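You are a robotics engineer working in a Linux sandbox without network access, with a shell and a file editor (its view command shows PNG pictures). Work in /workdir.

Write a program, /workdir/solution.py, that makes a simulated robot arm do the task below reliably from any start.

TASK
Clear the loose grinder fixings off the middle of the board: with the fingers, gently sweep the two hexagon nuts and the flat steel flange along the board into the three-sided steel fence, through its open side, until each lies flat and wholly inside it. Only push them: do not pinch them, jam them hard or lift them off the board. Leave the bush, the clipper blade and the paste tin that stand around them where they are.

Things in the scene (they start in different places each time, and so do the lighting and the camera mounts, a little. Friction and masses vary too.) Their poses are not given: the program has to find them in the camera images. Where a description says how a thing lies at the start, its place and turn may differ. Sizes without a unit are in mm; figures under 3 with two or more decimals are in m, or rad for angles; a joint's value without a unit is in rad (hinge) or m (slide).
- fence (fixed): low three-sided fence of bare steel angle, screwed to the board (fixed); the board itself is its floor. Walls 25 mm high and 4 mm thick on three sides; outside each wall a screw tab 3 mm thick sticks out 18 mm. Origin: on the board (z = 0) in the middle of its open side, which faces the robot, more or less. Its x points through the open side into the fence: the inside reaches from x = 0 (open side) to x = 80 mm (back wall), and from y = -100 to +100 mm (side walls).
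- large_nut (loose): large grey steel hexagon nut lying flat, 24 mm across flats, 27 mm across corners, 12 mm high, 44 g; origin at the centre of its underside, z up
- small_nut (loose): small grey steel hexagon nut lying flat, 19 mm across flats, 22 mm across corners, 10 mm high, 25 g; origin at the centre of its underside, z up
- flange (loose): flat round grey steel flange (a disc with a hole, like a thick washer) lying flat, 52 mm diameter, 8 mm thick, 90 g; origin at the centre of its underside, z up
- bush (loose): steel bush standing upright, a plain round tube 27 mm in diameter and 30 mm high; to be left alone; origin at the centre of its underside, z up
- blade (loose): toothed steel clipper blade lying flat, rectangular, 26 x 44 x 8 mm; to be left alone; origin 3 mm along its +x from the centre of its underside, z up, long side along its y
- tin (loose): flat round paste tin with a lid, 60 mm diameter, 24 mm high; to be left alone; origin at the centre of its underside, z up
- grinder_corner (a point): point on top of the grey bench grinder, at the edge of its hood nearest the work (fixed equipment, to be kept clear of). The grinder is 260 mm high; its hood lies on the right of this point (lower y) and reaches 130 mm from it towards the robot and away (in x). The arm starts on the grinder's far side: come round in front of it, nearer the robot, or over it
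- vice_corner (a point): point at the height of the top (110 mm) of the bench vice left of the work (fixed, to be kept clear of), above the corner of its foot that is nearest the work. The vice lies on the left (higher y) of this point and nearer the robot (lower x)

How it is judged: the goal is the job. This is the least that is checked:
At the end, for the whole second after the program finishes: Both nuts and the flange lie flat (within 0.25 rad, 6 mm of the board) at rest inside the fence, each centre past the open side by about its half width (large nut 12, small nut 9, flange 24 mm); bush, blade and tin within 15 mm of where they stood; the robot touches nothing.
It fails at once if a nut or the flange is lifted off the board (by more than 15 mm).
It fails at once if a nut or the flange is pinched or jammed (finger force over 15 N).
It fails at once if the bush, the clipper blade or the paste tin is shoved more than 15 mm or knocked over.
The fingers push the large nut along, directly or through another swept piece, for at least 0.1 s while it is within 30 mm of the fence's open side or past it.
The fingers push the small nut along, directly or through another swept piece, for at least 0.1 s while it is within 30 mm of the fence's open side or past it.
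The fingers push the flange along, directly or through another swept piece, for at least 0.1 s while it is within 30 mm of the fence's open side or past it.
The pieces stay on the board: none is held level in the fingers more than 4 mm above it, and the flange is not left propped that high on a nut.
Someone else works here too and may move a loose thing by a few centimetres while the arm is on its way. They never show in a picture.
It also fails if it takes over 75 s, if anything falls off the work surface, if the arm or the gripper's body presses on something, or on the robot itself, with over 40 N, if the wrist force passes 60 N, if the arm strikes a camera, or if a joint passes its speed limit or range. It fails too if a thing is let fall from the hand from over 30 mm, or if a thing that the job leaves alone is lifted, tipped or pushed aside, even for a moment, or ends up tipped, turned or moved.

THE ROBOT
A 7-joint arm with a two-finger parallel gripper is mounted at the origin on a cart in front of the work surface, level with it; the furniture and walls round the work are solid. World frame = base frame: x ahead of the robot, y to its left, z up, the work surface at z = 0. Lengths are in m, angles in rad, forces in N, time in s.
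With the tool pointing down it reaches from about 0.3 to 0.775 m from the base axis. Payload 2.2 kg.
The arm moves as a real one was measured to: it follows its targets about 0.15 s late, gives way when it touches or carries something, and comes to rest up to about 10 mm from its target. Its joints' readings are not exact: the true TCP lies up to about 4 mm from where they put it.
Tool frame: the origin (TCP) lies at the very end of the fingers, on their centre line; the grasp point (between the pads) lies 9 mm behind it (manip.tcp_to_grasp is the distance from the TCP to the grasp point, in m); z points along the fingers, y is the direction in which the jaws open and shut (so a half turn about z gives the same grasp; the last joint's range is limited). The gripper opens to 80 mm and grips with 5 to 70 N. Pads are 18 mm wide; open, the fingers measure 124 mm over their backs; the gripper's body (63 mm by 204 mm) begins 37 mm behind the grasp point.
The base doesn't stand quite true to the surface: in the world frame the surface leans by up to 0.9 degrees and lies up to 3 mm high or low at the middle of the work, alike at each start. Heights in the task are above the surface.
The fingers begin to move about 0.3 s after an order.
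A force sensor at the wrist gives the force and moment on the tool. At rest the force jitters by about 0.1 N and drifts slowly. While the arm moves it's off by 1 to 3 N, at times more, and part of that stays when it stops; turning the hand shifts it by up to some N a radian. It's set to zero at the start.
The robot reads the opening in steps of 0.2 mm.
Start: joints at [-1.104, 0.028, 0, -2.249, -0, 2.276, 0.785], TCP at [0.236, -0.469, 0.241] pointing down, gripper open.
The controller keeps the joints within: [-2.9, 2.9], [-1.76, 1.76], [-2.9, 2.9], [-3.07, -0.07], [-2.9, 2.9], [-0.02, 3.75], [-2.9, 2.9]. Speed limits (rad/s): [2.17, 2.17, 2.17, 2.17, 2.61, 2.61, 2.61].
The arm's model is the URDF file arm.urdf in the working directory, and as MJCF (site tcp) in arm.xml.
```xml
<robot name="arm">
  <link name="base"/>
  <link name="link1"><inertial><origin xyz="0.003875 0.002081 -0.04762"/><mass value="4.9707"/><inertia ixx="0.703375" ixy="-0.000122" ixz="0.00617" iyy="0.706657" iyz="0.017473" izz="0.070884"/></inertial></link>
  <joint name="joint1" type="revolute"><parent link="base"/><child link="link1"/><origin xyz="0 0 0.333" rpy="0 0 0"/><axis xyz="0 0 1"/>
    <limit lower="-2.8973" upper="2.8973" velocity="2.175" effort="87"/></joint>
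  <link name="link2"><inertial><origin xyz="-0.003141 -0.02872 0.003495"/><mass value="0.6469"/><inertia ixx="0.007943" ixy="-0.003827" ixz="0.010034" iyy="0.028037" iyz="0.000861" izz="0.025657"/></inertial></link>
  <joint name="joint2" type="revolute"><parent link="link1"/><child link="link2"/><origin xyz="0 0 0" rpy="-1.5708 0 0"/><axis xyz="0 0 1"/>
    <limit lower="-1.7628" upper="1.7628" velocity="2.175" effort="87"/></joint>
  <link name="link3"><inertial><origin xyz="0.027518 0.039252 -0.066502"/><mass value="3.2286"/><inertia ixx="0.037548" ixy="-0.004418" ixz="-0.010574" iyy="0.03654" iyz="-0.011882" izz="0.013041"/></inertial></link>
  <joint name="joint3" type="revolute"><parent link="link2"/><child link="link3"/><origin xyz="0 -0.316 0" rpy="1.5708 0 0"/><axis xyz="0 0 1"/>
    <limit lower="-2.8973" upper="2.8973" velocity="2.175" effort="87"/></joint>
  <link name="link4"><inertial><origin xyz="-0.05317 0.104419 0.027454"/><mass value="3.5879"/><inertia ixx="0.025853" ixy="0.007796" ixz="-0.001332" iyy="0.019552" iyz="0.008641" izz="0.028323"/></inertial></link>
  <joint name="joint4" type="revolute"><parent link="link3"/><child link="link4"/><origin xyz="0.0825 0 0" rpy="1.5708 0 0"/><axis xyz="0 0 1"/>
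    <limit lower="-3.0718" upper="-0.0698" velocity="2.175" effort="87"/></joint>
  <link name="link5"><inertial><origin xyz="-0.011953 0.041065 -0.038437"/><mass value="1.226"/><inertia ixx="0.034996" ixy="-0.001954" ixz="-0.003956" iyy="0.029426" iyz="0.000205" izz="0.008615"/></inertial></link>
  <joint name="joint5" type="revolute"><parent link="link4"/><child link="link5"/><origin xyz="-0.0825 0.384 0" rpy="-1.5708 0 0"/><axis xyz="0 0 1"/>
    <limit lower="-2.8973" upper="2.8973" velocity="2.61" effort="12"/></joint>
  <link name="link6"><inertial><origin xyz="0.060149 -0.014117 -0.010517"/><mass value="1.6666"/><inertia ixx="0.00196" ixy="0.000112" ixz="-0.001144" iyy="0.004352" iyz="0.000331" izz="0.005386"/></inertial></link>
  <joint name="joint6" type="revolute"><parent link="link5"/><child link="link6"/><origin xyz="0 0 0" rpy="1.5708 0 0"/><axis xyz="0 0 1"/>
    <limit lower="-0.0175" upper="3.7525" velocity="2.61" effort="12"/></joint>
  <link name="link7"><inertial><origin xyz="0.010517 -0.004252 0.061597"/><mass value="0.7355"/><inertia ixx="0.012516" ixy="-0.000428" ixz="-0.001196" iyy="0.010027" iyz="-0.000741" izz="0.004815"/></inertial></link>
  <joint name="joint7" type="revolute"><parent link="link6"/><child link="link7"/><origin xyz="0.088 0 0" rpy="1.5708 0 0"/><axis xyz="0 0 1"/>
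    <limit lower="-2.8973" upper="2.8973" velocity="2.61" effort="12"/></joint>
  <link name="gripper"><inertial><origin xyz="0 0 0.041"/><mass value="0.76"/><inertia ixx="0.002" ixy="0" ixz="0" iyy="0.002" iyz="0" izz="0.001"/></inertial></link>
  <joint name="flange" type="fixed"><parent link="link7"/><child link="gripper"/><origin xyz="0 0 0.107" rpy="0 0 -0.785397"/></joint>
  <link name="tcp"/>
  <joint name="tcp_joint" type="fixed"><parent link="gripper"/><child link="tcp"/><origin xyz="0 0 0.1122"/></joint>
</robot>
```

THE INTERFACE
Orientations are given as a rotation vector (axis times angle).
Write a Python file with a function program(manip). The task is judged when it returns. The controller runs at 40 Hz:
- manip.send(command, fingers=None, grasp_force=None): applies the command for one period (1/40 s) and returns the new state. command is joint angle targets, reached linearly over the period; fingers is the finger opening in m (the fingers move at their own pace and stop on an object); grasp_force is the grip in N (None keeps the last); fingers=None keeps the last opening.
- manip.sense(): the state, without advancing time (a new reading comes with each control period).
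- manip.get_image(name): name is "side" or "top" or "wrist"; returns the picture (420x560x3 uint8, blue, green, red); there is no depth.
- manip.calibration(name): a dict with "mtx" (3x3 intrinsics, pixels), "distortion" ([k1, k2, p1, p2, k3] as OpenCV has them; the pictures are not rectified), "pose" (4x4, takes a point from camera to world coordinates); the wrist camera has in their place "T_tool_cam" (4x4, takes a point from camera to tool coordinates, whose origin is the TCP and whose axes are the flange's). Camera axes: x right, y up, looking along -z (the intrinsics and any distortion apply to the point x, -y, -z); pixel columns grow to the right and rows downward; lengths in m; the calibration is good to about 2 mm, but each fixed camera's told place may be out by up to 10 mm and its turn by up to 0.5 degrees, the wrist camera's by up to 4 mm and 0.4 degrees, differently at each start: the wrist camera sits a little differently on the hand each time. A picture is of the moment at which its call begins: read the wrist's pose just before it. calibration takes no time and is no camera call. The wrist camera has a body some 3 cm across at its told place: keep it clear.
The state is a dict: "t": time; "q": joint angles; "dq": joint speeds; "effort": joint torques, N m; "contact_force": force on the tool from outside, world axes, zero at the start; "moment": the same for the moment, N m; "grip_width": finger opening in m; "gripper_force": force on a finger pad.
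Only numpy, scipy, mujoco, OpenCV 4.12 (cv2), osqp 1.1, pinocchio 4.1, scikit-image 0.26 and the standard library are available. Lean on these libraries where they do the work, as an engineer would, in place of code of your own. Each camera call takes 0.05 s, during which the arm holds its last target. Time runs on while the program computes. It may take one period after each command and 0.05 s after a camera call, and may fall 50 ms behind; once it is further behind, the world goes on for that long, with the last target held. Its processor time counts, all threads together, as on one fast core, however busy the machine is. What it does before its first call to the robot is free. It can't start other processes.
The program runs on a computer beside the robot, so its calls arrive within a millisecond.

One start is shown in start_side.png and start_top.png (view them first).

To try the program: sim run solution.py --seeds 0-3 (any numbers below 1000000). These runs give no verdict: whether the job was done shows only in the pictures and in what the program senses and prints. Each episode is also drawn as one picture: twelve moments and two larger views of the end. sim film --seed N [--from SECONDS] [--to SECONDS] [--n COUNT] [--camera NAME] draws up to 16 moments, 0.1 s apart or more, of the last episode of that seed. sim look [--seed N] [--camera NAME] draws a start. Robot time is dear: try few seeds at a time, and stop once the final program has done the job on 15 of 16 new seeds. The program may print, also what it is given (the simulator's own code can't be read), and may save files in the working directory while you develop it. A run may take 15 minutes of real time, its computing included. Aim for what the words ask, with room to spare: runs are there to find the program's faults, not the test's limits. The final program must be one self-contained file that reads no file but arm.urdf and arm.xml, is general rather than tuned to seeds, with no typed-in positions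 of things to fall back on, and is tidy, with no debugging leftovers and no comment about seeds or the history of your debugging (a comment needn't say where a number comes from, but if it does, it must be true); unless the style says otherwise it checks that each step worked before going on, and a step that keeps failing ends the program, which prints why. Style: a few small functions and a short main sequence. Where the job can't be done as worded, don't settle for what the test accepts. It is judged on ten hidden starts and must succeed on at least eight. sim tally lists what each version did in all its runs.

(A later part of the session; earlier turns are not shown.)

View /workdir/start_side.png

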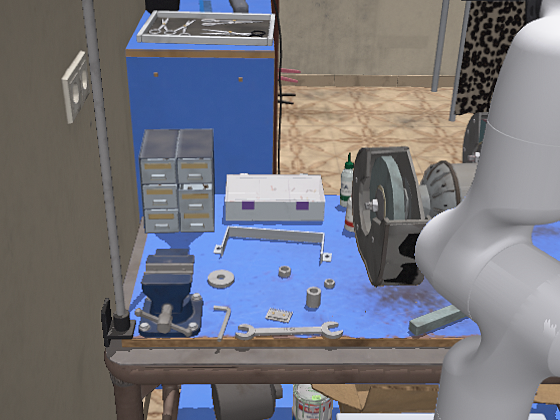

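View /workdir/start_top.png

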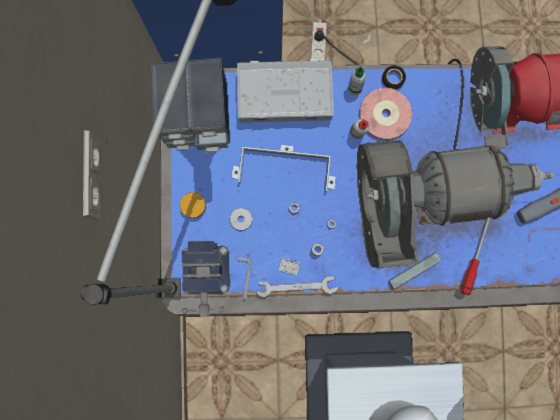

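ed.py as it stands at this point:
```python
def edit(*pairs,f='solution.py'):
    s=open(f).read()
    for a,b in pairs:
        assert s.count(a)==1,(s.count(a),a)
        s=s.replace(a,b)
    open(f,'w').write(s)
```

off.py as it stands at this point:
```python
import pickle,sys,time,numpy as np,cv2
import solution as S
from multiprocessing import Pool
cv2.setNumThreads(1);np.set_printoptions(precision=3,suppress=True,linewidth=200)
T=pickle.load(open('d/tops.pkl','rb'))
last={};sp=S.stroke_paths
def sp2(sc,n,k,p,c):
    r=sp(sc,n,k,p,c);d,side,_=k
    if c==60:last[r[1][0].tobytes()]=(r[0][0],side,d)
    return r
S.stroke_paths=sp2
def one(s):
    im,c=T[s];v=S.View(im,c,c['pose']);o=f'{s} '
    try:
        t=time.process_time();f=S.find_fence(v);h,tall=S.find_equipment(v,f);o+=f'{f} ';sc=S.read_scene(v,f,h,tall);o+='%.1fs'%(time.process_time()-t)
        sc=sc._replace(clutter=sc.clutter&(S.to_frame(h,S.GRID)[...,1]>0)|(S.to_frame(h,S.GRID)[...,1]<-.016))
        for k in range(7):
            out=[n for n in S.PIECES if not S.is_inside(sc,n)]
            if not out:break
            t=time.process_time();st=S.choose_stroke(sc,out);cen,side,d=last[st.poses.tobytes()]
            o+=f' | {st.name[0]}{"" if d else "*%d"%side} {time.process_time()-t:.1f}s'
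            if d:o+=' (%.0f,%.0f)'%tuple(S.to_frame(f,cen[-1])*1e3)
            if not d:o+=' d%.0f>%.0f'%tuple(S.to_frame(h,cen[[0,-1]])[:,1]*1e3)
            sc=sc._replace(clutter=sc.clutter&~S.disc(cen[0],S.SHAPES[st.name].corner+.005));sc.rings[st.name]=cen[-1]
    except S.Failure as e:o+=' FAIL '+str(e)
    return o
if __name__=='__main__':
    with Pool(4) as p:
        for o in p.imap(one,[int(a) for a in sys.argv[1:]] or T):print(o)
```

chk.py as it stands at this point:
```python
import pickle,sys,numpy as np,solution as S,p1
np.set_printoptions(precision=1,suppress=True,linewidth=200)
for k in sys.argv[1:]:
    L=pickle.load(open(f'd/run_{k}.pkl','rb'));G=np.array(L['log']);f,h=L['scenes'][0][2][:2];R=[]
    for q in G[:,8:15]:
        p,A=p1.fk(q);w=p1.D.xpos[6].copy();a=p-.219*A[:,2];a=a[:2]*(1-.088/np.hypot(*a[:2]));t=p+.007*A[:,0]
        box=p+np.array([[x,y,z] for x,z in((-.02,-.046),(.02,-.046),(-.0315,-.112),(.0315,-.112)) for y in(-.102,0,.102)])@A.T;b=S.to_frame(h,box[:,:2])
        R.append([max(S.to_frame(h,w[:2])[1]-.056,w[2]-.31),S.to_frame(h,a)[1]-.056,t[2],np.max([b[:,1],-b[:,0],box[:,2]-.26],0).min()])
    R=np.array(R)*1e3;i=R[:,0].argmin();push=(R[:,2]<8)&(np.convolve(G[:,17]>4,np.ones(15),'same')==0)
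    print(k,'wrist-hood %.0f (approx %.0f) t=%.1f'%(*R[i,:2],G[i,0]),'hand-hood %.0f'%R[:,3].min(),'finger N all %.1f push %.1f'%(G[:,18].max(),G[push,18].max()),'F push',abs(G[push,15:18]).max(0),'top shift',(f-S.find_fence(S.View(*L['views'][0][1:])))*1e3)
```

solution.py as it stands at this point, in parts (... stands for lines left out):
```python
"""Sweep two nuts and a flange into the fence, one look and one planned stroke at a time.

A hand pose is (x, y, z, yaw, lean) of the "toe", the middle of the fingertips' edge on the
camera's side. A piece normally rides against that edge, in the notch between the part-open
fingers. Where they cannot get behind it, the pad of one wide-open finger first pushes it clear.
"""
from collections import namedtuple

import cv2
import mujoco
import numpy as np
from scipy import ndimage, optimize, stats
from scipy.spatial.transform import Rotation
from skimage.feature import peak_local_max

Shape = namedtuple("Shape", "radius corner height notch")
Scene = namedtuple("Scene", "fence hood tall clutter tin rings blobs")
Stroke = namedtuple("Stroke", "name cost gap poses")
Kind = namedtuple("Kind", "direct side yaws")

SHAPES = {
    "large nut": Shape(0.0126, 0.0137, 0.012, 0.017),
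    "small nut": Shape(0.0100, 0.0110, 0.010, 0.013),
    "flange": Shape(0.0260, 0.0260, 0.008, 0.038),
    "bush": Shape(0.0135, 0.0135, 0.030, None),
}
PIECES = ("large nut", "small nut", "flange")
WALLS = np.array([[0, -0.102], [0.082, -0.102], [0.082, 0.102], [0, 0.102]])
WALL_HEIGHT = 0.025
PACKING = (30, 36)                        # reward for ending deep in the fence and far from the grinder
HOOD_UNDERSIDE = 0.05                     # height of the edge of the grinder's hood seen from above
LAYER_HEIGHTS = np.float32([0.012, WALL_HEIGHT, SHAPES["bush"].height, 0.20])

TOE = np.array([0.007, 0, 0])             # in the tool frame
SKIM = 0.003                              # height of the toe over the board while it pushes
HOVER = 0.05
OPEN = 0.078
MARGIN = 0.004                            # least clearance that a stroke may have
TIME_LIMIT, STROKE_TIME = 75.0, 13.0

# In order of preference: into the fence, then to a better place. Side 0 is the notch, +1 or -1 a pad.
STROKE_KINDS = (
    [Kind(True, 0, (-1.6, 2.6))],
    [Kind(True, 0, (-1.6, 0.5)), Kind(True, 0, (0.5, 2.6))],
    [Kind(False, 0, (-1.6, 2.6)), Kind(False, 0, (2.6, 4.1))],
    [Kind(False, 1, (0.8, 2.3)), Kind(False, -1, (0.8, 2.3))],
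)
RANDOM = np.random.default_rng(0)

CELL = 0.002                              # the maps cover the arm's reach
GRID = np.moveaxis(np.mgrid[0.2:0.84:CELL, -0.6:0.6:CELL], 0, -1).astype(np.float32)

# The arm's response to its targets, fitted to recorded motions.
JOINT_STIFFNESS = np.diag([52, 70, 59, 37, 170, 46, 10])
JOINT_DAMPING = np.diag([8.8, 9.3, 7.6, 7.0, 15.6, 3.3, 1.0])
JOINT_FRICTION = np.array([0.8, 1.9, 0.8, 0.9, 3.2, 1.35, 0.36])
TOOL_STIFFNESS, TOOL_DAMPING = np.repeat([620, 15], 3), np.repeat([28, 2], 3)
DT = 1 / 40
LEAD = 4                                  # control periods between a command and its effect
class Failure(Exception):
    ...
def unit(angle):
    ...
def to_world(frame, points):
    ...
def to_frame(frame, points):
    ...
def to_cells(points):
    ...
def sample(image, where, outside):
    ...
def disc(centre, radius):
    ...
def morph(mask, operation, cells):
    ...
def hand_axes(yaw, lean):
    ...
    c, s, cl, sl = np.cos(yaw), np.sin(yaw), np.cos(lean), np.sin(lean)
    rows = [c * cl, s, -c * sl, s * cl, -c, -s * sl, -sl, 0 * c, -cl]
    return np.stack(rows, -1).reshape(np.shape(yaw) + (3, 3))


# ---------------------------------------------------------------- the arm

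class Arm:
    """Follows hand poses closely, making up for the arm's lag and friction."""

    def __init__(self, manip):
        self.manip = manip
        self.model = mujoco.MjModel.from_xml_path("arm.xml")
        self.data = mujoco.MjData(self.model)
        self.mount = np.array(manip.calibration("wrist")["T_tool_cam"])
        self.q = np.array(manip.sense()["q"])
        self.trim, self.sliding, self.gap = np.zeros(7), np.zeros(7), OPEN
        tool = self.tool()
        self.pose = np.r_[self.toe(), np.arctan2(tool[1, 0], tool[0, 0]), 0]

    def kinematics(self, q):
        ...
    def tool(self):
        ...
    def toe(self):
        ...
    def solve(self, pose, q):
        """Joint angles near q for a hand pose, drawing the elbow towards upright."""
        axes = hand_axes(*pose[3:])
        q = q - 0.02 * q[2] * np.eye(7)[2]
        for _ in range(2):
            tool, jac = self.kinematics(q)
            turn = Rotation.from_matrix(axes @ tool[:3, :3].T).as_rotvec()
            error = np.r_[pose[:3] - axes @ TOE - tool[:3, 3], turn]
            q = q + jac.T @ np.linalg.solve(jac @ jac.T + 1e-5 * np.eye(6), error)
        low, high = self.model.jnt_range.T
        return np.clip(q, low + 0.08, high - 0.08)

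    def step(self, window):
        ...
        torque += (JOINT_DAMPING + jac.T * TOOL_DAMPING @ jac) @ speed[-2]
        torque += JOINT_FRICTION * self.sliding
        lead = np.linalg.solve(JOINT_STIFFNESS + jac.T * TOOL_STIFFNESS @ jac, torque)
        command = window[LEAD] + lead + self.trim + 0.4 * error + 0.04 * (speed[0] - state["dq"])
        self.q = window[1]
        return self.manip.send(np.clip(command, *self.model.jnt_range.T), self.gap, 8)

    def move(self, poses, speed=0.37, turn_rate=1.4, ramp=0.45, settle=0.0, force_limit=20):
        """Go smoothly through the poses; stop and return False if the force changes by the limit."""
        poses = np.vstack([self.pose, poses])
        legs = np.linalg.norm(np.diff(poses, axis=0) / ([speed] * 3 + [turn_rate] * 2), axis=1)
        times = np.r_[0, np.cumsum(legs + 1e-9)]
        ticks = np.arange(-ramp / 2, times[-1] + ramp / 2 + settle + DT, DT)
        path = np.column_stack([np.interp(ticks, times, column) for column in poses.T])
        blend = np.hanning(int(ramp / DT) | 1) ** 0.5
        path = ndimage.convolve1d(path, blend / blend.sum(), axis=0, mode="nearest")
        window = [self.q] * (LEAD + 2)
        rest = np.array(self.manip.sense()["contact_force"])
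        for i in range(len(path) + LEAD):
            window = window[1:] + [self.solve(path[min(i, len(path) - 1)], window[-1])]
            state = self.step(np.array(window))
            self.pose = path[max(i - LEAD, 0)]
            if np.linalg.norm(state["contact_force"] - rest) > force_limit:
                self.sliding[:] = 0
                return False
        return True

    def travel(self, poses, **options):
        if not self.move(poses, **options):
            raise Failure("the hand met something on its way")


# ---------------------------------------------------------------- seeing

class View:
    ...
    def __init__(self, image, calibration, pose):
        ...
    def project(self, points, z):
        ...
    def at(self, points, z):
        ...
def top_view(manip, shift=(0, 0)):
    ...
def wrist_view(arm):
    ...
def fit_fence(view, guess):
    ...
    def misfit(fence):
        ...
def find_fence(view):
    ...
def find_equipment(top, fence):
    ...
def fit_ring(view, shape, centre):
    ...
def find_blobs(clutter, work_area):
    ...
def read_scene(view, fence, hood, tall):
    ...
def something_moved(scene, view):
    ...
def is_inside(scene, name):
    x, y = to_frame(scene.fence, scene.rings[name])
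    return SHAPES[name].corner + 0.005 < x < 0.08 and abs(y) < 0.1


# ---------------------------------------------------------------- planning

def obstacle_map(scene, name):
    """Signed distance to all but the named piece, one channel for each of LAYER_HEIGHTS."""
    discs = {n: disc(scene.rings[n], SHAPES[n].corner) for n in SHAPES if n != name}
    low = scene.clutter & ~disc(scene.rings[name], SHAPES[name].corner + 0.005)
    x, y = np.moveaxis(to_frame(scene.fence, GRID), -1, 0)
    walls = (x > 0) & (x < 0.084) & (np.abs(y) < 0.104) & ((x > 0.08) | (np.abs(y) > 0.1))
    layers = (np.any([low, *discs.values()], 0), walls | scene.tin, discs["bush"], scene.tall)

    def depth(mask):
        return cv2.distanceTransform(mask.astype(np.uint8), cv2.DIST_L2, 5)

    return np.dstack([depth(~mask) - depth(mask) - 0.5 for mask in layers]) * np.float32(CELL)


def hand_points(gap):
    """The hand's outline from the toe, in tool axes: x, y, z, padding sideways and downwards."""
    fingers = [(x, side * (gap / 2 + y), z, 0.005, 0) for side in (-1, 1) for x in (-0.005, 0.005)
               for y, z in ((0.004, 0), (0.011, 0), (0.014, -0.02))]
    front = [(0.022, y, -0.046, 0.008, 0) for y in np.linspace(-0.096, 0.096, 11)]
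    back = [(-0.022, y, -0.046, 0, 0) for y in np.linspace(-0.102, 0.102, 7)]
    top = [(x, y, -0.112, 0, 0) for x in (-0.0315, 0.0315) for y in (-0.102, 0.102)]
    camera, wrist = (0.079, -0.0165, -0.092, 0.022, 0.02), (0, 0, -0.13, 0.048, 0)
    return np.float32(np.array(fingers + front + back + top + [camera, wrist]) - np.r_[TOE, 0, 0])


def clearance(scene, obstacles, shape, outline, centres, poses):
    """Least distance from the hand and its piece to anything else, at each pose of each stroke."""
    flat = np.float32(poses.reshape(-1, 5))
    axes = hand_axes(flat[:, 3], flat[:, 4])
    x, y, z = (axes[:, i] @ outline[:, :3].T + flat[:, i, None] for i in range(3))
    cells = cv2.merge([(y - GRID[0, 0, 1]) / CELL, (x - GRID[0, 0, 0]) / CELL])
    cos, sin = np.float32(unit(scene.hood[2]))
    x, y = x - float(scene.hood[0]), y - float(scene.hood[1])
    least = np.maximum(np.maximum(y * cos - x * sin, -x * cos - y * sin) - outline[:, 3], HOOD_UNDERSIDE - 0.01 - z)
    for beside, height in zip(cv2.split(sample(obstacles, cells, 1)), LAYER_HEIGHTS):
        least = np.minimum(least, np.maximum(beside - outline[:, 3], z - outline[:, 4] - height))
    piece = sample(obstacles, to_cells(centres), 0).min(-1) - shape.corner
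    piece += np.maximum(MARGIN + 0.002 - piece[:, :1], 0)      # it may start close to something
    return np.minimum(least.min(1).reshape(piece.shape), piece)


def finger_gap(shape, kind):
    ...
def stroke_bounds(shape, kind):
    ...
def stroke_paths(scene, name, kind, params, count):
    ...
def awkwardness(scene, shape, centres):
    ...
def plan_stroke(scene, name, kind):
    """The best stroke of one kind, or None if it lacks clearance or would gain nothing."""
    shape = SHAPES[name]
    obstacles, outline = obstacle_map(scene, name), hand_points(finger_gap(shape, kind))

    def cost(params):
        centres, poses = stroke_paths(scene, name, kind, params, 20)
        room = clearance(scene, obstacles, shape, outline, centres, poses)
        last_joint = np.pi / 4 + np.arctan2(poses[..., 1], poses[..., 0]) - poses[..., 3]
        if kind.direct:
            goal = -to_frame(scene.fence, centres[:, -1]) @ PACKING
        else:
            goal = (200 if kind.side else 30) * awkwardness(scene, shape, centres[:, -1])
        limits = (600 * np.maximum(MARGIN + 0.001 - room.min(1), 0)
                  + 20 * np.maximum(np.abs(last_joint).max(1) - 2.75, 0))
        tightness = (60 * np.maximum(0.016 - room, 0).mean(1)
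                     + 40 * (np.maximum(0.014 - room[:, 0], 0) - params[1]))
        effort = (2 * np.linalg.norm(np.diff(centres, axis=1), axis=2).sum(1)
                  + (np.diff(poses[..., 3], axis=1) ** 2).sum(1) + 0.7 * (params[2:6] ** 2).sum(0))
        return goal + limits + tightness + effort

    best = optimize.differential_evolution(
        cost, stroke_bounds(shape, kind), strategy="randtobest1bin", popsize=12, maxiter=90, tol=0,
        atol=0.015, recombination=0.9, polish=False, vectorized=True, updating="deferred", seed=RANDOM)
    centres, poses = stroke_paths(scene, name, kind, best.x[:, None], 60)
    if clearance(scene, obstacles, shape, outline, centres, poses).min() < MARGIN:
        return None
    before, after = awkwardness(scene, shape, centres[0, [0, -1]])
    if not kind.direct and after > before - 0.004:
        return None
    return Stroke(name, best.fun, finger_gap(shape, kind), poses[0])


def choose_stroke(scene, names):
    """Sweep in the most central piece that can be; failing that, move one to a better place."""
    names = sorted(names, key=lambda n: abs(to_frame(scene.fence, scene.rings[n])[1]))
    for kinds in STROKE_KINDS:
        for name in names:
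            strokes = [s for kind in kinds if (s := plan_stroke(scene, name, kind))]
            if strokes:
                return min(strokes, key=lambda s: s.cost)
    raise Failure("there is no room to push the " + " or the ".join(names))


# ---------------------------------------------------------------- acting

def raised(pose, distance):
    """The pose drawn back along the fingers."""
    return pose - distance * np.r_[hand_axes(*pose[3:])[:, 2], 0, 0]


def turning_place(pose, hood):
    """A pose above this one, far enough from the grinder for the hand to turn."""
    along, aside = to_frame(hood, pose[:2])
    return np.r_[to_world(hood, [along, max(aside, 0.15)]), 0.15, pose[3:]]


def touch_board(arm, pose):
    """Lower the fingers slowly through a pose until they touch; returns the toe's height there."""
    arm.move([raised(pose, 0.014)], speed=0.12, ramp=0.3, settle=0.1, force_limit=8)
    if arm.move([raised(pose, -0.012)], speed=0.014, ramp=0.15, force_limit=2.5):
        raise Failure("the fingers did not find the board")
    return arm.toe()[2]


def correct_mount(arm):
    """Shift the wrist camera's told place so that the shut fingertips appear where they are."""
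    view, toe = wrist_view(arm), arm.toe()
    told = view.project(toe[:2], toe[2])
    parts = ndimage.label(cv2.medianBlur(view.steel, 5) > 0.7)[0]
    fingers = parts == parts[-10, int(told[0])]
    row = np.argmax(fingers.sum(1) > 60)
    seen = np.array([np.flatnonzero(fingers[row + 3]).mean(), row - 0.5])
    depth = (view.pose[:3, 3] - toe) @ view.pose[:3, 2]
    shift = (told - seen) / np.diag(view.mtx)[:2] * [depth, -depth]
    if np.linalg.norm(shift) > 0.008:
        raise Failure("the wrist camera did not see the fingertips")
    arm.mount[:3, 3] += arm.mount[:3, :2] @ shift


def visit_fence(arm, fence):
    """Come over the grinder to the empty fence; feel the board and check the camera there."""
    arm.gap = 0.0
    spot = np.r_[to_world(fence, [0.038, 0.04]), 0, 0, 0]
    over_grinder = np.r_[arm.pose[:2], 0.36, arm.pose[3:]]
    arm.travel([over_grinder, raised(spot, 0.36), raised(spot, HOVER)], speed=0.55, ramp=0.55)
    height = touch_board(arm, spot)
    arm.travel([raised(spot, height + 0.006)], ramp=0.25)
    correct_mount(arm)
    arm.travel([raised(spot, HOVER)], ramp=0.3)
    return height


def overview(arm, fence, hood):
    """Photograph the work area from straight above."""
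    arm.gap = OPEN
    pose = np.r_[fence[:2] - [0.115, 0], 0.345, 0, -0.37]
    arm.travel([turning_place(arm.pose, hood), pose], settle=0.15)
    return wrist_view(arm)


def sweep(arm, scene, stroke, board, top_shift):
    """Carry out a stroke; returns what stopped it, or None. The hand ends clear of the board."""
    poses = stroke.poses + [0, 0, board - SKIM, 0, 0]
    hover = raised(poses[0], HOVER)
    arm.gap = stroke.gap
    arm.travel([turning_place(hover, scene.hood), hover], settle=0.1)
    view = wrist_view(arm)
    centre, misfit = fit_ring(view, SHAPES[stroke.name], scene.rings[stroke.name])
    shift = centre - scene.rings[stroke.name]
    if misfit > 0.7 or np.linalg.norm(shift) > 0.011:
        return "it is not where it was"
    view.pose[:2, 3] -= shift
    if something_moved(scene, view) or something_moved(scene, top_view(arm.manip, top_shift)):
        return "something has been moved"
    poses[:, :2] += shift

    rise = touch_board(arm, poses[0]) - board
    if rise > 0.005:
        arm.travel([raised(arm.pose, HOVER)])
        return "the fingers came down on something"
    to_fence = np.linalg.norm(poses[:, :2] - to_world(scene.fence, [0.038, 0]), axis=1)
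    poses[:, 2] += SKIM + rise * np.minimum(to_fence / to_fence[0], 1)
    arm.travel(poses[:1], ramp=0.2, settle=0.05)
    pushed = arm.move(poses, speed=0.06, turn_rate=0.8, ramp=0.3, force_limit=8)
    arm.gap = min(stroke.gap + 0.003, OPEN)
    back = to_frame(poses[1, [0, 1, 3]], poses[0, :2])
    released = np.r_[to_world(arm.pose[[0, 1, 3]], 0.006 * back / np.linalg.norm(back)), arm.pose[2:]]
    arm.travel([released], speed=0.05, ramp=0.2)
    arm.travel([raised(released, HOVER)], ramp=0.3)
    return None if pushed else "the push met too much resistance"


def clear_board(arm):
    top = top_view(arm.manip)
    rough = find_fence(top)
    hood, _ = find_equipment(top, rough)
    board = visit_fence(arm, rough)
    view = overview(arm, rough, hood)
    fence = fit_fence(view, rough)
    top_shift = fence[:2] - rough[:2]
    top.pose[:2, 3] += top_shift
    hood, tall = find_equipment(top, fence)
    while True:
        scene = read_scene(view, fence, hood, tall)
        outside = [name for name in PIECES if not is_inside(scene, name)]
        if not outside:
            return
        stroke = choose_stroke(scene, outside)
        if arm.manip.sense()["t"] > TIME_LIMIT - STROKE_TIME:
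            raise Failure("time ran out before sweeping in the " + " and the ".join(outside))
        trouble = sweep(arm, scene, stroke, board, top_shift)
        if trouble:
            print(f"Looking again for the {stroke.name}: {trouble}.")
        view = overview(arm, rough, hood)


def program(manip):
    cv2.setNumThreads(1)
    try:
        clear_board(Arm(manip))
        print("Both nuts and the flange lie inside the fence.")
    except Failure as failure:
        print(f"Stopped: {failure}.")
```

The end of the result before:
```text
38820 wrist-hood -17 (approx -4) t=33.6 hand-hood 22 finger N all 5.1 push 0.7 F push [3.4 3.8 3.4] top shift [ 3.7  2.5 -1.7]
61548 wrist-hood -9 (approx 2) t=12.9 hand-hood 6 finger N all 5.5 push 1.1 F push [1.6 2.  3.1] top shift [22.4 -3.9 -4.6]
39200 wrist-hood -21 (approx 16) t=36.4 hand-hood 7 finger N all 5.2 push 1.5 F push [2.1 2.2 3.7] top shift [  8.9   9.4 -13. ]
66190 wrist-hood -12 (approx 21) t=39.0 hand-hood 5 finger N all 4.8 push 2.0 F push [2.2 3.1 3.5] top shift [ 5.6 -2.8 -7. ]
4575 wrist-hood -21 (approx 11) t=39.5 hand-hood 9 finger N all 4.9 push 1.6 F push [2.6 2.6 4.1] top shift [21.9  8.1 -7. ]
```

```bash
cd /workdir; F=""; for a in "0 33.6 33.7" "3 36.4 37.5" "114 39.5 49.3"; do set -- $a; for c in top side; do F="$F $(sim film --seed $1 --from $2 --to $3 --n 2 --camera $c| awk '{print $NF}'|tail -1)"; done; done; python - <<E
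import cv2,numpy as np,pickle,p1,solution as S
I=[cv2.imread(f) for f in '$F'.split()]
I=[cv2.resize(np.hstack([i[110:360,280:500],i[110:360,880:1100]]),None,fx=2,fy=2,interpolation=2) for i in I]
cv2.imwrite('pics/m.png',np.vstack([np.hstack(I[i:i+2]) for i in(0,2,4)]))
np.set_printoptions(precision=3,suppress=True,linewidth=200)
for k,ts in((38820,[33.6,36]),(39200,[36.4,37.5]),(4575,[13,37.7,39.5,49.3])):
    L=pickle.load(open(f'd/run_{k}.pkl','rb'));G=np.array(L['log']);h=L['scenes'][0][2][1]
    for t in ts:
        q=G[abs(G[:,0]-t).argmin(),8:15];p,A=p1.fk(q);w=p1.D.xpos[6];print(k,t,S.to_frame(h,p[:2]),S.to_frame(h,w[:2]),w[2].round(3),'elbow',p1.D.xpos[4],q,p1.D.xmat[5].reshape(3,3)[:,2])
E
```

View /workdir/pics/m.png

```text
38820 33.6 [0.11  0.049] [0.031 0.04 ] 0.226 elbow [0.22  0.076 0.563] [ 0.365  0.537 -0.093 -2.278 -0.19   2.772 -0.284] [ 0.322  0.047 -0.945]
38820 36 [0.175 0.135] [0.107 0.121] 0.229 elbow [0.241 0.115 0.521] [ 0.475  0.704 -0.097 -1.918  0.057  2.534  0.416] [ 0.48   0.145 -0.865]
39200 36.4 [0.069 0.006] [0.018 0.035] 0.231 elbow [0.213 0.071 0.57 ] [ 0.354  0.503 -0.091 -2.326 -0.787  2.576  0.17 ] [ 0.309  0.043 -0.95 ]
39200 37.5 [0.077 0.034] [0.02  0.042] 0.234 elbow [0.214 0.063 0.571] [ 0.288  0.497 -0.01  -2.317 -0.725  2.627  0.087] [ 0.31   0.084 -0.947]
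4575 13 [0.128 0.081] [0.051 0.066] 0.227 elbow [0.229 0.077 0.553] [ 0.334  0.577 -0.03  -2.186 -0.11   2.716 -0.001] [ 0.357  0.098 -0.929]
4575 37.7 [0.121 0.024] [0.087 0.093] 0.228 elbow [0.24  0.092 0.535] [ 0.382  0.649 -0.045 -2.031 -0.665  2.266  0.23 ] [ 0.427  0.128 -0.895]
4575 39.5 [0.055 0.037] [0.003 0.035] 0.236 elbow [0.209 0.051 0.579] [ 0.223  0.463  0.036 -2.382 -0.597  2.667  0.171] [ 0.279  0.089 -0.956]
4575 49.3 [0.069 0.006] [0.025 0.059] 0.23 elbow [0.216 0.077 0.566] [ 0.363  0.523 -0.061 -2.286 -0.871  2.45   0.258] [ 0.321  0.073 -0.944]
```

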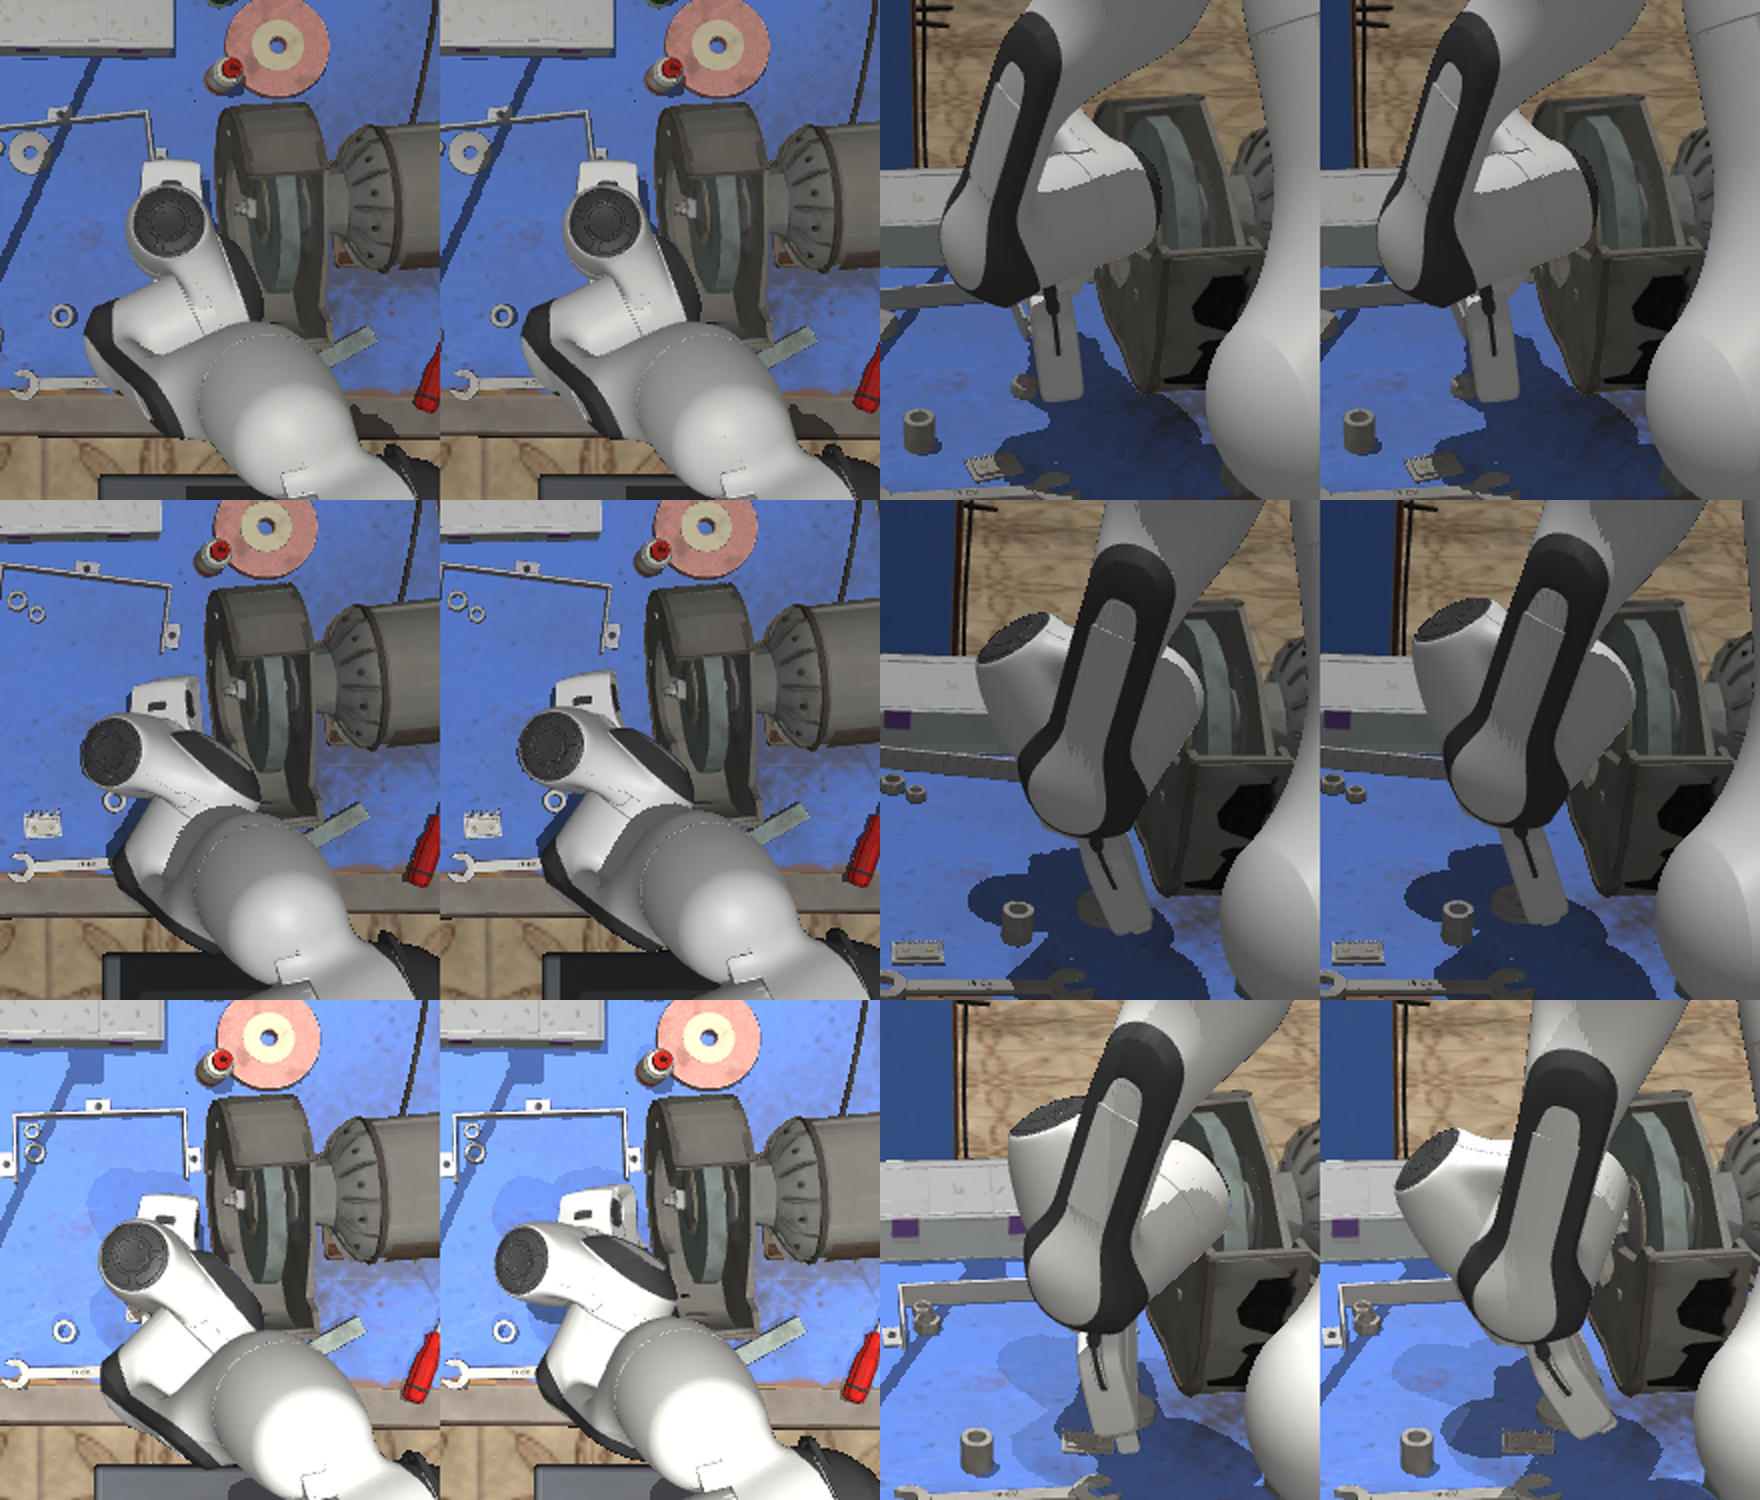

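```bash
cd /workdir; python - <<'E'
import numpy as np,solution as S
np.set_printoptions(precision=2,suppress=True,linewidth=200)
class M:
    def sense(m):return dict(q=np.array([.4,.4,0,-2,0,2.4,1.2]))
    def calibration(m,n):return {'T_tool_cam':np.eye(4)}
A=S.Arm(M());h=np.array([.39,.069,.065])
for q3 in(0,-.3,-.5):
  for s in(.04,.1,.2):
    o=[]
    for d,lean in((.01,.58),(.01,.42),(.03,.3),(.05,.15),(.07,0),(.13,0)):
        q=A.q.copy();p=np.r_[S.to_world(h,[s,d]),.003,1.6,lean]
        for u in np.linspace(0,2,120):q[2]+=.1*(q3-q[2])+.02*q[2];q=A.solve(A.pose+min(u,1)*(p-A.pose),q)
        w=A.data.xpos[6];o.append('d%3.0f z%3.0f q5 %.1f q6 %.1f'%(S.to_frame(h,w[:2])[1]*1e3,w[2]*1e3,q[4],q[5]))
    print(q3,s,*o,sep=' | ')
E
```

```text
0 | 0.04 | d 59 z234 q5 -0.9 q6 2.4 | d 26 z237 q5 -0.9 q6 2.6 | d 23 z235 q5 -0.7 q6 2.7 | d 21 z229 q5 -0.5 q6 2.9 | d 34 z222 q5 -0.1 q6 3.0 | d 84 z222 q5 -0.1 q6 2.9
0 | 0.1 | d 63 z231 q5 -0.9 q6 2.4 | d 32 z234 q5 -0.8 q6 2.5 | d 30 z233 q5 -0.6 q6 2.6 | d 30 z228 q5 -0.4 q6 2.8 | d 39 z222 q5 -0.1 q6 2.9 | d 90 z222 q5 -0.1 q6 2.8
0 | 0.2 | d 72 z226 q5 -0.8 q6 2.3 | d 42 z230 q5 -0.6 q6 2.4 | d 42 z230 q5 -0.5 q6 2.5 | d 40 z227 q5 -0.3 q6 2.6 | d 44 z222 q5 -0.1 q6 2.7 | d 96 z222 q5 -0.0 q6 2.6
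-0.3 | 0.04 | d 64 z231 q5 -0.7 q6 2.5 | d 33 z234 q5 -0.6 q6 2.7 | d 35 z232 q5 -0.5 q6 2.8 | d 43 z226 q5 -0.1 q6 2.9 | d 65 z222 q5 0.4 q6 2.9 | d113 z222 q5 0.3 q6 2.9
-0.3 | 0.1 | d 69 z227 q5 -0.6 q6 2.5 | d 41 z230 q5 -0.5 q6 2.6 | d 44 z229 q5 -0.3 q6 2.7 | d 51 z225 q5 -0.0 q6 2.8 | d 66 z222 q5 0.3 q6 2.8 | d115 z222 q5 0.3 q6 2.8
-0.3 | 0.2 | d 80 z221 q5 -0.5 q6 2.4 | d 54 z225 q5 -0.3 q6 2.5 | d 57 z225 q5 -0.2 q6 2.6 | d 60 z224 q5 0.1 q6 2.6 | d 66 z222 q5 0.3 q6 2.6 | d117 z222 q5 0.3 q6 2.6
-0.5 | 0.04 | d 69 z228 q5 -0.6 q6 2.6 | d 42 z230 q5 -0.4 q6 2.7 | d 48 z228 q5 -0.2 q6 2.8 | d 61 z223 q5 0.2 q6 2.9 | d 85 z222 q5 0.7 q6 2.9 | d132 z222 q5 0.6 q6 2.9
-0.5 | 0.1 | d 76 z223 q5 -0.5 q6 2.5 | d 52 z226 q5 -0.3 q6 2.7 | d 58 z225 q5 -0.1 q6 2.7 | d 68 z222 q5 0.2 q6 2.8 | d 83 z222 q5 0.6 q6 2.8 | d132 z222 q5 0.6 q6 2.7
-0.5 | 0.2 | d 88 z216 q5 -0.3 q6 2.4 | d 65 z220 q5 -0.1 q6 2.5 | d 70 z221 q5 0.1 q6 2.6 | d 74 z222 q5 0.3 q6 2.6 | d 80 z222 q5 0.6 q6 2.6 | d131 z222 q5 0.6 q6 2.6
```

```bash
cd /workdir; python - <<'E'
from ed import edit
s=open('solution.py').read()
a=s.index("def obstacle_map");b=s.index("def hand_points")
s=s[:a]+'''def signed_distance(mask):
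    outside, inside = (cv2.distanceTransform(np.uint8(m), cv2.DIST_L2, 5) for m in (~mask, mask))
    return np.minimum(outside - inside - 0.5, 500) * np.float32(CELL)


def obstacle_map(scene, name, berth):
    """Distance to all but the named piece, one channel for each of LAYER_HEIGHTS.

    Things to be left alone count as wider by the berth.
    """
    x, y = np.moveaxis(to_frame(scene.fence, GRID), -1, 0)
    walls = (x > 0) & (x < 0.084) & (np.abs(y) < 0.104) & ((x > 0.08) | (np.abs(y) > 0.1))
    fixed = (x > -0.008) & (np.abs(y) < 0.128) | (to_frame(scene.hood, GRID)[..., 1] < 0)
    flat = scene.clutter & ~np.any([disc(scene.rings[n], SHAPES[n].corner + 0.005) for n in PIECES], 0)
    pieces = np.any([disc(scene.rings[n], SHAPES[n].corner) for n in PIECES if n != name], 0)
    return np.dstack([
        np.minimum(signed_distance(pieces | flat & fixed), signed_distance(flat & ~fixed) - berth),
        np.minimum(signed_distance(walls), signed_distance(scene.tin) - berth),
        signed_distance(disc(scene.rings["bush"], SHAPES["bush"].radius)) - berth,
        signed_distance(scene.tall)])


'''+s[b:]
a=s.index("def raised");
s=s[:a]+'''def raised(pose, distance):
    """The pose drawn back along the fingers."""
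    return np.r_[pose[:3] - distance * hand_axes(*pose[3:5])[:, 2], pose[3:]]


def turning_place(pose, hood):
    """A pose above this one, far enough from the grinder for the hand to turn."""
    along, aside = to_frame(hood, pose[:2])
    return np.r_[to_world(hood, [along, max(aside, 0.15)]), 0.15, pose[3:]]


def lift(arm):
    arm.travel([raised(arm.pose, 0.04)], CAREFUL)


def touch_board(arm, pose):
    """Lower the fingers slowly through a pose until they touch; returns the toe's height there."""
    if arm.move([raised(pose, 0.014)], CAREFUL, 8, settle=0.1) and arm.move([raised(pose, -0.014)], FEELING, 2.5):
        lift(arm)
        raise Failure("the fingers did not find the board")
    return arm.toe()[2]


'''+s[s.index("def correct_mount"):s.index("def visit_fence")]+'''def visit_fence(arm, fence):
    """Come over the grinder to the empty fence; feel the board and check the camera there."""
    arm.gap = 0.0
    spot = np.r_[to_world(fence, [0.05, 0.04]), 0, 0, 0, 0]
    over_grinder = np.r_[arm.pose[:2], 0.36, arm.pose[3:]]
    arm.travel([over_grinder, raised(spot, 0.36), raised(spot, HOVER)], CROSSING)
    height = touch_board(arm, spot)
    arm.travel([raised(spot, height + 0.006)], CAREFUL)
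    correct_mount(arm)
    lift(arm)
    return height


def overview(arm, fence, hood):
    """Photograph the work area from straight above."""
    arm.gap = OPEN
    pose = np.r_[fence[:2] - [0.11, 0], 0.345, 0, -0.37, 0]
    arm.travel([turning_place(arm.pose, hood), pose], BRISK, settle=0.15)
    return wrist_view(arm)


def push(arm, poses):
    """Follow a stroke from its landing pose, then let go of the piece; False if it was blocked."""
    arm.travel(poses[:1], EASING, settle=0.05)
    pushed = arm.move(poses, PUSHING, 8)
    arm.gap = min(arm.gap + 0.003, OPEN)
    back = to_frame(poses[1, [0, 1, 3]], poses[0, :2])
    arm.travel([np.r_[to_world(arm.pose[[0, 1, 3]], 0.006 * back / np.linalg.norm(back)), arm.pose[2:]]], EASING)
    lift(arm)
    return pushed


def sweep(arm, scene, stroke, board, top_shift):
    """Check a stroke from close by and carry it out; returns what stopped it, or None."""
    elbow = np.interp(to_frame(scene.hood, stroke.poses[:, :2])[:, 1], [0.06, 0.22], [ELBOW_SWING, 0])
    poses = np.column_stack([stroke.poses + [0, 0, board - SKIM, 0, 0], elbow])
    hover = raised(poses[0], HOVER)
    arm.gap = stroke.gap
    arm.travel([turning_place(hover, scene.hood), hover], BRISK, settle=0.1)

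    view = wrist_view(arm)
    centre, misfit = fit_ring(view, SHAPES[stroke.name], scene.rings[stroke.name])
    shift = centre - scene.rings[stroke.name]
    if misfit > 0.7 or np.linalg.norm(shift) > 0.011:
        return "it is not where it was"
    view.pose[:2, 3] -= shift
    if something_moved(scene, view) or something_moved(scene, top_view(arm.manip, top_shift)):
        return "something has been moved"
    poses[:, :2] += shift

    rise = touch_board(arm, poses[0]) - board
    if rise > 0.004:
        lift(arm)
        return "the fingers came down on something"
    to_fence = np.linalg.norm(poses[:, :2] - to_world(scene.fence, [0.05, 0.04]), axis=1)
    poses[:, 2] += SKIM + np.interp(to_fence, [0, to_fence[0]], [min(0, rise + 0.003), rise])
    return None if push(arm, poses) else "the push met too much resistance"


def survey(arm):
    """Find the fixed things, first roughly from the top camera, then true to the wrist camera."""
    top = top_view(arm.manip)
    rough = find_fence(top)
    hood, _ = find_equipment(top, rough)
    board = visit_fence(arm, rough)
    view = overview(arm, rough, hood)
    fence = fit_fence(view, rough)
    top_shift = fence[:2] - rough[:2]
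    top.pose[:2, 3] += top_shift
    return read_scene(view, fence, *find_equipment(top, fence)), board, top_shift


def clear_board(arm):
    scene, board, top_shift = survey(arm)
    setbacks = 0
    while outside := [name for name in PIECES if not is_inside(scene, name)]:
        stroke = choose_stroke(scene, outside)
        if arm.manip.sense()["t"] + STROKE_OVERHEAD + leg_times(stroke.poses, PUSHING).sum() > TIME_LIMIT:
            raise Failure("time ran out before sweeping in the " + " and the ".join(outside))
        trouble = sweep(arm, scene, stroke, board, top_shift)
        setbacks = setbacks + 1 if trouble else 0
        if trouble:
            print(f"Broke off a stroke at the {stroke.name}: {trouble}.")
        if setbacks == 3:
            raise Failure("three strokes in a row were broken off")
        scene = read_scene(overview(arm, scene.fence, scene.hood), scene.fence, scene.hood, scene.tall)


'''+s[s.index("def program"):]
open('solution.py','w').write(s)
edit(('''A hand pose is (x, y, z, yaw, lean) of the "toe", the middle of the fingertips' edge on the
camera's side. A piece normally rides against that edge, in the notch between the part-open
fingers. Where they cannot get behind it, the pad of one wide-open finger first pushes it clear.
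''','''A pose is (x, y, z, yaw, lean, elbow swing) of the "toe", the middle of the fingertips' edge on
the camera's side. A piece normally rides against that edge, in the notch between the part-open
fingers. Where they cannot get behind it, the pad of one wide-open finger first pushes it clear.
'''),
('"direct side yaws")\n','"direct side yaws berth")\nPace = namedtuple("Pace", "speed turn_rate ramp")\n'),
('''    [Kind(True, 0, (-1.6, 2.6))],
    [Kind(True, 0, (-1.6, 0.5)), Kind(True, 0, (0.5, 2.6))],
    [Kind(False, 0, (-1.6, 2.6)), Kind(False, 0, (2.6, 4.1))],
    [Kind(False, 1, (0.8, 2.3)), Kind(False, -1, (0.8, 2.3))],
''','''    [Kind(True, 0, (-1.6, 2.6), 0.010)],
    [Kind(True, 0, (-1.6, 2.6), 0.002)],
    [Kind(False, 0, (-1.6, 2.6), 0.002), Kind(False, 0, (2.6, 4.1), 0.002)],
    [Kind(False, 1, (0.8, 2.3), 0.002), Kind(False, -1, (0.8, 2.3), 0.002)],
    [Kind(False, side, (-1.6, 4.1), 0) for side in (0, 1, -1)],
'''),
("TIME_LIMIT, STROKE_TIME = 75.0, 13.0\n","""ELBOW_SWING = -0.65                       # of joint 3 beside the grinder, to keep the wrist off it
TIME_LIMIT, STROKE_OVERHEAD = 75.0, 8.5

CROSSING = Pace(0.55, 1.4, 0.55)
BRISK = Pace(0.37, 1.4, 0.45)
CAREFUL = Pace(0.14, 0.8, 0.3)
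PUSHING = Pace(0.065, 0.8, 0.3)
EASING = Pace(0.05, 0.8, 0.2)
FEELING = Pace(0.014, 0.8, 0.15)
"""),
("np.arctan2(tool[1, 0], tool[0, 0]), 0]","np.arctan2(tool[1, 0], tool[0, 0]), 0, 0]"),
('''for a hand pose, drawing the elbow towards upright."""
        axes = hand_axes(*pose[3:])
        q = q - 0.02 * q[2] * np.eye(7)[2]''','''for a pose; the elbow only closes in on its swing."""
        axes = hand_axes(*pose[3:5])
        q = q + 0.2 * (pose[5] - q[2]) * np.eye(7)[2]'''),
("class Arm:",'''def leg_times(poses, pace):
    legs = np.diff(poses, axis=0)
    return np.linalg.norm(np.hstack([legs[:, :3] / pace.speed, legs[:, 3:] / pace.turn_rate]), axis=1)


class Arm:'''),
("def move(self, poses, speed=0.37, turn_rate=1.4, ramp=0.45, settle=0.0, force_limit=20):","def move(self, poses, pace, force_limit, settle=0.0):"),
('''        legs = np.linalg.norm(np.diff(poses, axis=0) / ([speed] * 3 + [turn_rate] * 2), axis=1)
        times = np.r_[0, np.cumsum(legs + 1e-9)]
        ticks = np.arange(-ramp / 2, times[-1] + ramp / 2 + settle + DT, DT)''','''        times = np.r_[0, np.cumsum(leg_times(poses, pace) + 1e-9)]
        ticks = np.arange(-pace.ramp / 2, times[-1] + pace.ramp / 2 + settle + DT, DT)'''),
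("int(ramp / DT)","int(pace.ramp / DT)"),
("def travel(self, poses, **options):\n        if not self.move(poses, **options):","def travel(self, poses, pace, settle=0.0):\n        if not self.move(poses, pace, 20, settle):\n            self.manip.send(self.manip.sense()[\"q\"])"),
("(0.014, -0.02))","(0.015, -0.022))"),
("obstacle_map(scene, name),","obstacle_map(scene, name, kind.berth),"),
("    return np.minimum(least.min(1).reshape(piece.shape), piece)","    wrist = to_frame(scene.hood, poses[..., :2])[..., 1] + 0.1 * poses[..., 4] * np.sin(poses[..., 3]) - 0.052\n    return np.minimum.reduce([least.min(1).reshape(piece.shape), piece, wrist])"),
("Least distance from the hand and its piece","Least distance from hand, wrist and piece"),
("camera, wrist = (0.079","camera, neck = (0.079"),("[camera, wrist]","[camera, neck]"),
('''    """Sweep in the most central piece that can be; failing that, move one to a better place."""
    names = sorted(names, key=lambda n: abs(to_frame(scene.fence, scene.rings[n])[1]))
    for kinds in STROKE_KINDS:
        for name in names:
            strokes = [s for kind in kinds if (s := plan_stroke(scene, name, kind))]
            if strokes:
                return min(strokes, key=lambda s: s.cost)
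''','''    """The best stroke into the fence; failing that, one that moves a piece to a better place."""
    for kinds in STROKE_KINDS:
        strokes = [s for name in names for kind in kinds if (s := plan_stroke(scene, name, kind))]
        if strokes:
            return min(strokes, key=lambda s: s.cost)
'''))
E
OMP_NUM_THREADS=1 OPENBLAS_NUM_THREADS=1 python off.py >off.txt; head -12 off.txt; echo; grep -E 'FAIL|\*' off.txt; cat solution.py hook.py > dev.py;sim run dev.py --seeds 179,130,164,169 | tee out.txt; python chk.py $(awk '/ id /{print $2}' out.txt)
```

```text

seed 179: ran (74.45 s, 6.05 s of it while the program computed)
  peaks (forces smoothed over 0.04 s; joint_speed as a share of its limit): {'wrist_N': 5.29, 'joint_speed': 0.77}
  printed:
       5.3 touch 1.3 shift 
       mount [-0.3  0.7 -0.1]
    8.5 l[-183.2 -112.8] s[-42.7 163.6] f[-73.7  28.9] b[-219.9   78.5]
       9.3 flange 0.038 [ 9.9  2.5 33.8  0.6] d=164
       13.2 touch -0.4 shift [-3.3 -0.1]
    19.5 l[-183.2 -112.8] s[-42.6 163.6] f[50.3 68.1] b[-219.9   78.8]
       21.9 small nut 0.014949999999999998 [230.6   1.1 230.7   1.8] d=299
       28.0 touch -0.0 shift [-5.3 -1.8]
    35.9 l[-183.2 -112.7] s[-80.4  69.6] f[50.2 68.1] b[-219.9   78.8]
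       36.6 small nut 0.013 [-35.6   2.9  32.    0.1] d=205
       40.6 touch -1.0 shift [-3.2 -0.5]
    47.6 l[-183.2 -112.6] s[50.3 28.2] f[50.3 68.2] b[-220.    78.8]
       49.0 large nut 0.078 [107.4  33.4 125.3  34.3] d=20
       54.0 touch -0.7 shift [-5.9  4.9]
    60.3 l[-124.9  -92.5] s[50.2 28.2] f[50.2 68.1] b[-219.9   78.7]
       60.5 large nut 0.017 [93.2 32.1 16.4  2.9] d=42
       65.3 touch -0.1 shift [-4.2  2.6]
    73.2 l[28.8 14.5] s[50.1 28.4] f[50.2 68.3] b[-220.    78.9]
    Both nuts and the flange lie inside the fence.
    id 96340
seed 130: ran (43.34 s, 1.62 s of it while the program computed)
  peaks (forces smoothed over 0.04 s; joint_speed as a share of its limit): {'wrist_N': 7.07, 'joint_speed': 0.55}; upsets: ['large_nut was moved 34 mm at 2.8 s']
  printed:
       5.3 touch 0.5 shift 
       mount [ 1.9 -3.8  0.7]
    8.5 l[-84.7  98.3] s[ 3.9 51.9] f[-127.6  -35.4] b[-33.4 153.6]
       9.2 small nut 0.013 [ 4.6  0.3 46.5  0.6] d=183
       13.0 touch -0.1 shift [-4.8  0.5]
    18.8 l[-84.6  98.1] s[65.2 80.8] f[-127.5  -35.5] b[-33.3 153.4]
       19.1 large nut 0.017 [-30.9   1.   47.9   2.1] d=227
       23.1 touch -1.5 shift [-4.4  1. ]
    30.2 l[37.7 81.1] s[65.2 80.9] f[-127.5  -35.5] b[-33.3 153.4]
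       30.3 flange 0.038 [68.  11.4 21.9  4. ] d=93
       34.7 touch -1.0 shift [-4.9  0.7]
    42.0 l[37.8 81.1] s[65.2 80.9] f[48.5 38. ] b[-33.3 153.5]
    Both nuts and the flange lie inside the fence.
    id 32627
seed 164: ran (44.13 s, 1.98 s of it while the program computed)
  peaks (forces smoothed over 0.04 s; joint_speed as a share of its limit): {'wrist_N': 6.3, 'joint_speed': 0.59}
  printed:
       5.4 touch 0.4 shift 
       mount [ 1.  -3.1  0.4]
    8.5 l[-64.4 -59.7] s[-80.6  88.9] f[-21.7  23.9] b[-153.4  -67.6]
       9.3 large nut 0.017 [-4.7  6.3 55.3  0.8] d=126
       13.2 touch -1.4 shift [-3.  -1.7]
    21.2 l[58.7 79.8] s[-80.7  88.8] f[-22.   23.9] b[-153.4  -67.5]
       21.8 flange 0.038 [-8.9  0.9  1.9  4.1] d=200
       25.6 touch -0.9 shift [-4.1 -0.5]
    30.8 l[58.5 79.7] s[-80.8  88.9] f[48.2 37. ] b[-153.5  -67.4]
       31.1 small nut 0.013 [-47.8  15.2  20.6   9.9] d=275
       35.3 touch -1.8 shift [-2.6 -4.1]
    42.8 l[58.7 79.6] s[ 66.7 -10.8] f[48.4 36.9] b[-153.3  -67.5]
    Both nuts and the flange lie inside the fence.
    id 94933
seed 169: ran (45.28 s, 1.96 s of it while the program computed)
  peaks (forces smoothed over 0.04 s; joint_speed as a share of its limit): {'wrist_N': 6.39, 'joint_speed': 0.67}; upsets: ['large_nut was moved 21 mm at 2.9 s']
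  printed:
       5.4 touch 0.4 shift 
       mount [1.5 1.3 0.6]
    8.5 l[ -20.5 -137.4] s[-87.  -28.5] f[-11.8  23.7] b[-133.   -66.4]
       9.4 flange 0.038 [13.9  2.4 48.4  0.4] d=199
       13.2 touch -0.4 shift [-4.9 -1. ]
    19.0 l[ -20.6 -137.3] s[-87.  -28.5] f[50.8 68.4] b[-132.8  -66.2]
       19.5 small nut 0.013 [-56.1   1.6  35.5   1.5] d=162
       23.6 touch -1.2 shift [-3.9 -3.1]
    31.4 l[ -20.7 -137.3] s[65.9 25.6] f[50.9 68.4] b[-132.8  -66.3]
       31.6 large nut 0.017 [93.6 27.9 32.1  2.4] d=42
       36.3 touch 0.4 shift [-4.2  1.6]
    44.0 l[38.9 28.9] s[65.9 25.5] f[50.9 68.5] b[-132.9  -66.2]
    Both nuts and the flange lie inside the fence.
    id 77289
seed 130 drawn, picture: /workdir/pics/film_17_130.png
seed 164 drawn, picture: /workdir/pics/film_17_164.png
seed 169 drawn, picture: /workdir/pics/film_17_169.png
seed 179 drawn, picture: /workdir/pics/film_17_179.png
4 run
96340 wrist-hood 23 (approx 51) t=54.0 hand-hood 11 finger N all 4.7 push 1.8 F push [2.1 1.7 3.7] top shift [ 1.6  8.2 -4.1]
32627 wrist-hood 35 (approx 28) t=32.3 hand-hood 10 finger N all 4.8 push 0.3 F push [1.8 2.  2.1] top shift [ 9.2 -7.5 -6.4]
94933 wrist-hood 64 (approx 45) t=10.7 hand-hood 13 finger N all 4.7 push 1.8 F push [1.8 1.9 3.2] top shift [  9.6   8.5 -16.7]
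77289 wrist-hood 26 (approx 32) t=36.4 hand-hood 14 finger N all 4.4 push 2.1 F push [4.  2.6 3.5] top shift [ 18.1  -5.2 -17.6]
multiprocessing.pool.RemoteTraceback: 
"""
Traceback (most recent call last):
  File "/workdir/solution.py", line 469, in cost
    centres, poses = stroke_paths(scene, name, kind, params, 20)
                     ~~~~~~~~~~~~^^^^^^^^^^^^^^^^^^^^^^^^^^^^^^^
  File "/workdir/off.py", line 8, in sp2
    r=sp(sc,n,k,p,c);d,side,_=k
                     ^^^^^^^^
ValueError: too many values to unpack (expected 3)

The above exception was the direct cause of the following exception:

Traceback (most recent call last):
  File "/workdir/off.py", line 20, in one
    t=time.process_time();st=S.choose_stroke(sc,out);cen,side,d=last[st.poses.tobytes()]
                             ~~~~~~~~~~~~~~~^^^^^^^^
  File "/workdir/solution.py", line 499, in choose_stroke
    strokes = [s for name in names for kind in kinds if (s := plan_stroke(scene, name, kind))]
                                                              ~~~~~~~~~~~^^^^^^^^^^^^^^^^^^^
  File "/workdir/solution.py", line 484, in plan_stroke
    best = optimize.differential_evolution(
RuntimeError: The map-like callable must be of the form f(func, iterable), returning a sequence of numbers the same length as 'iterable'
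"""

The above exception was the direct cause of the following exception:

Traceback (most recent call last):
  File "/workdir/off.py", line 29, in <module>
    for o in p.imap(one,[int(a) for a in sys.argv[1:]] or T):print(o)
             ~~~~~~^^^^^^^^^^^^^^^^^^^^^^^^^^^^^^^^^^^^^^^^^
RuntimeError: The map-like callable must be of the form f(func, iterable), returning a sequence of numbers the same length as 'iterable'
```

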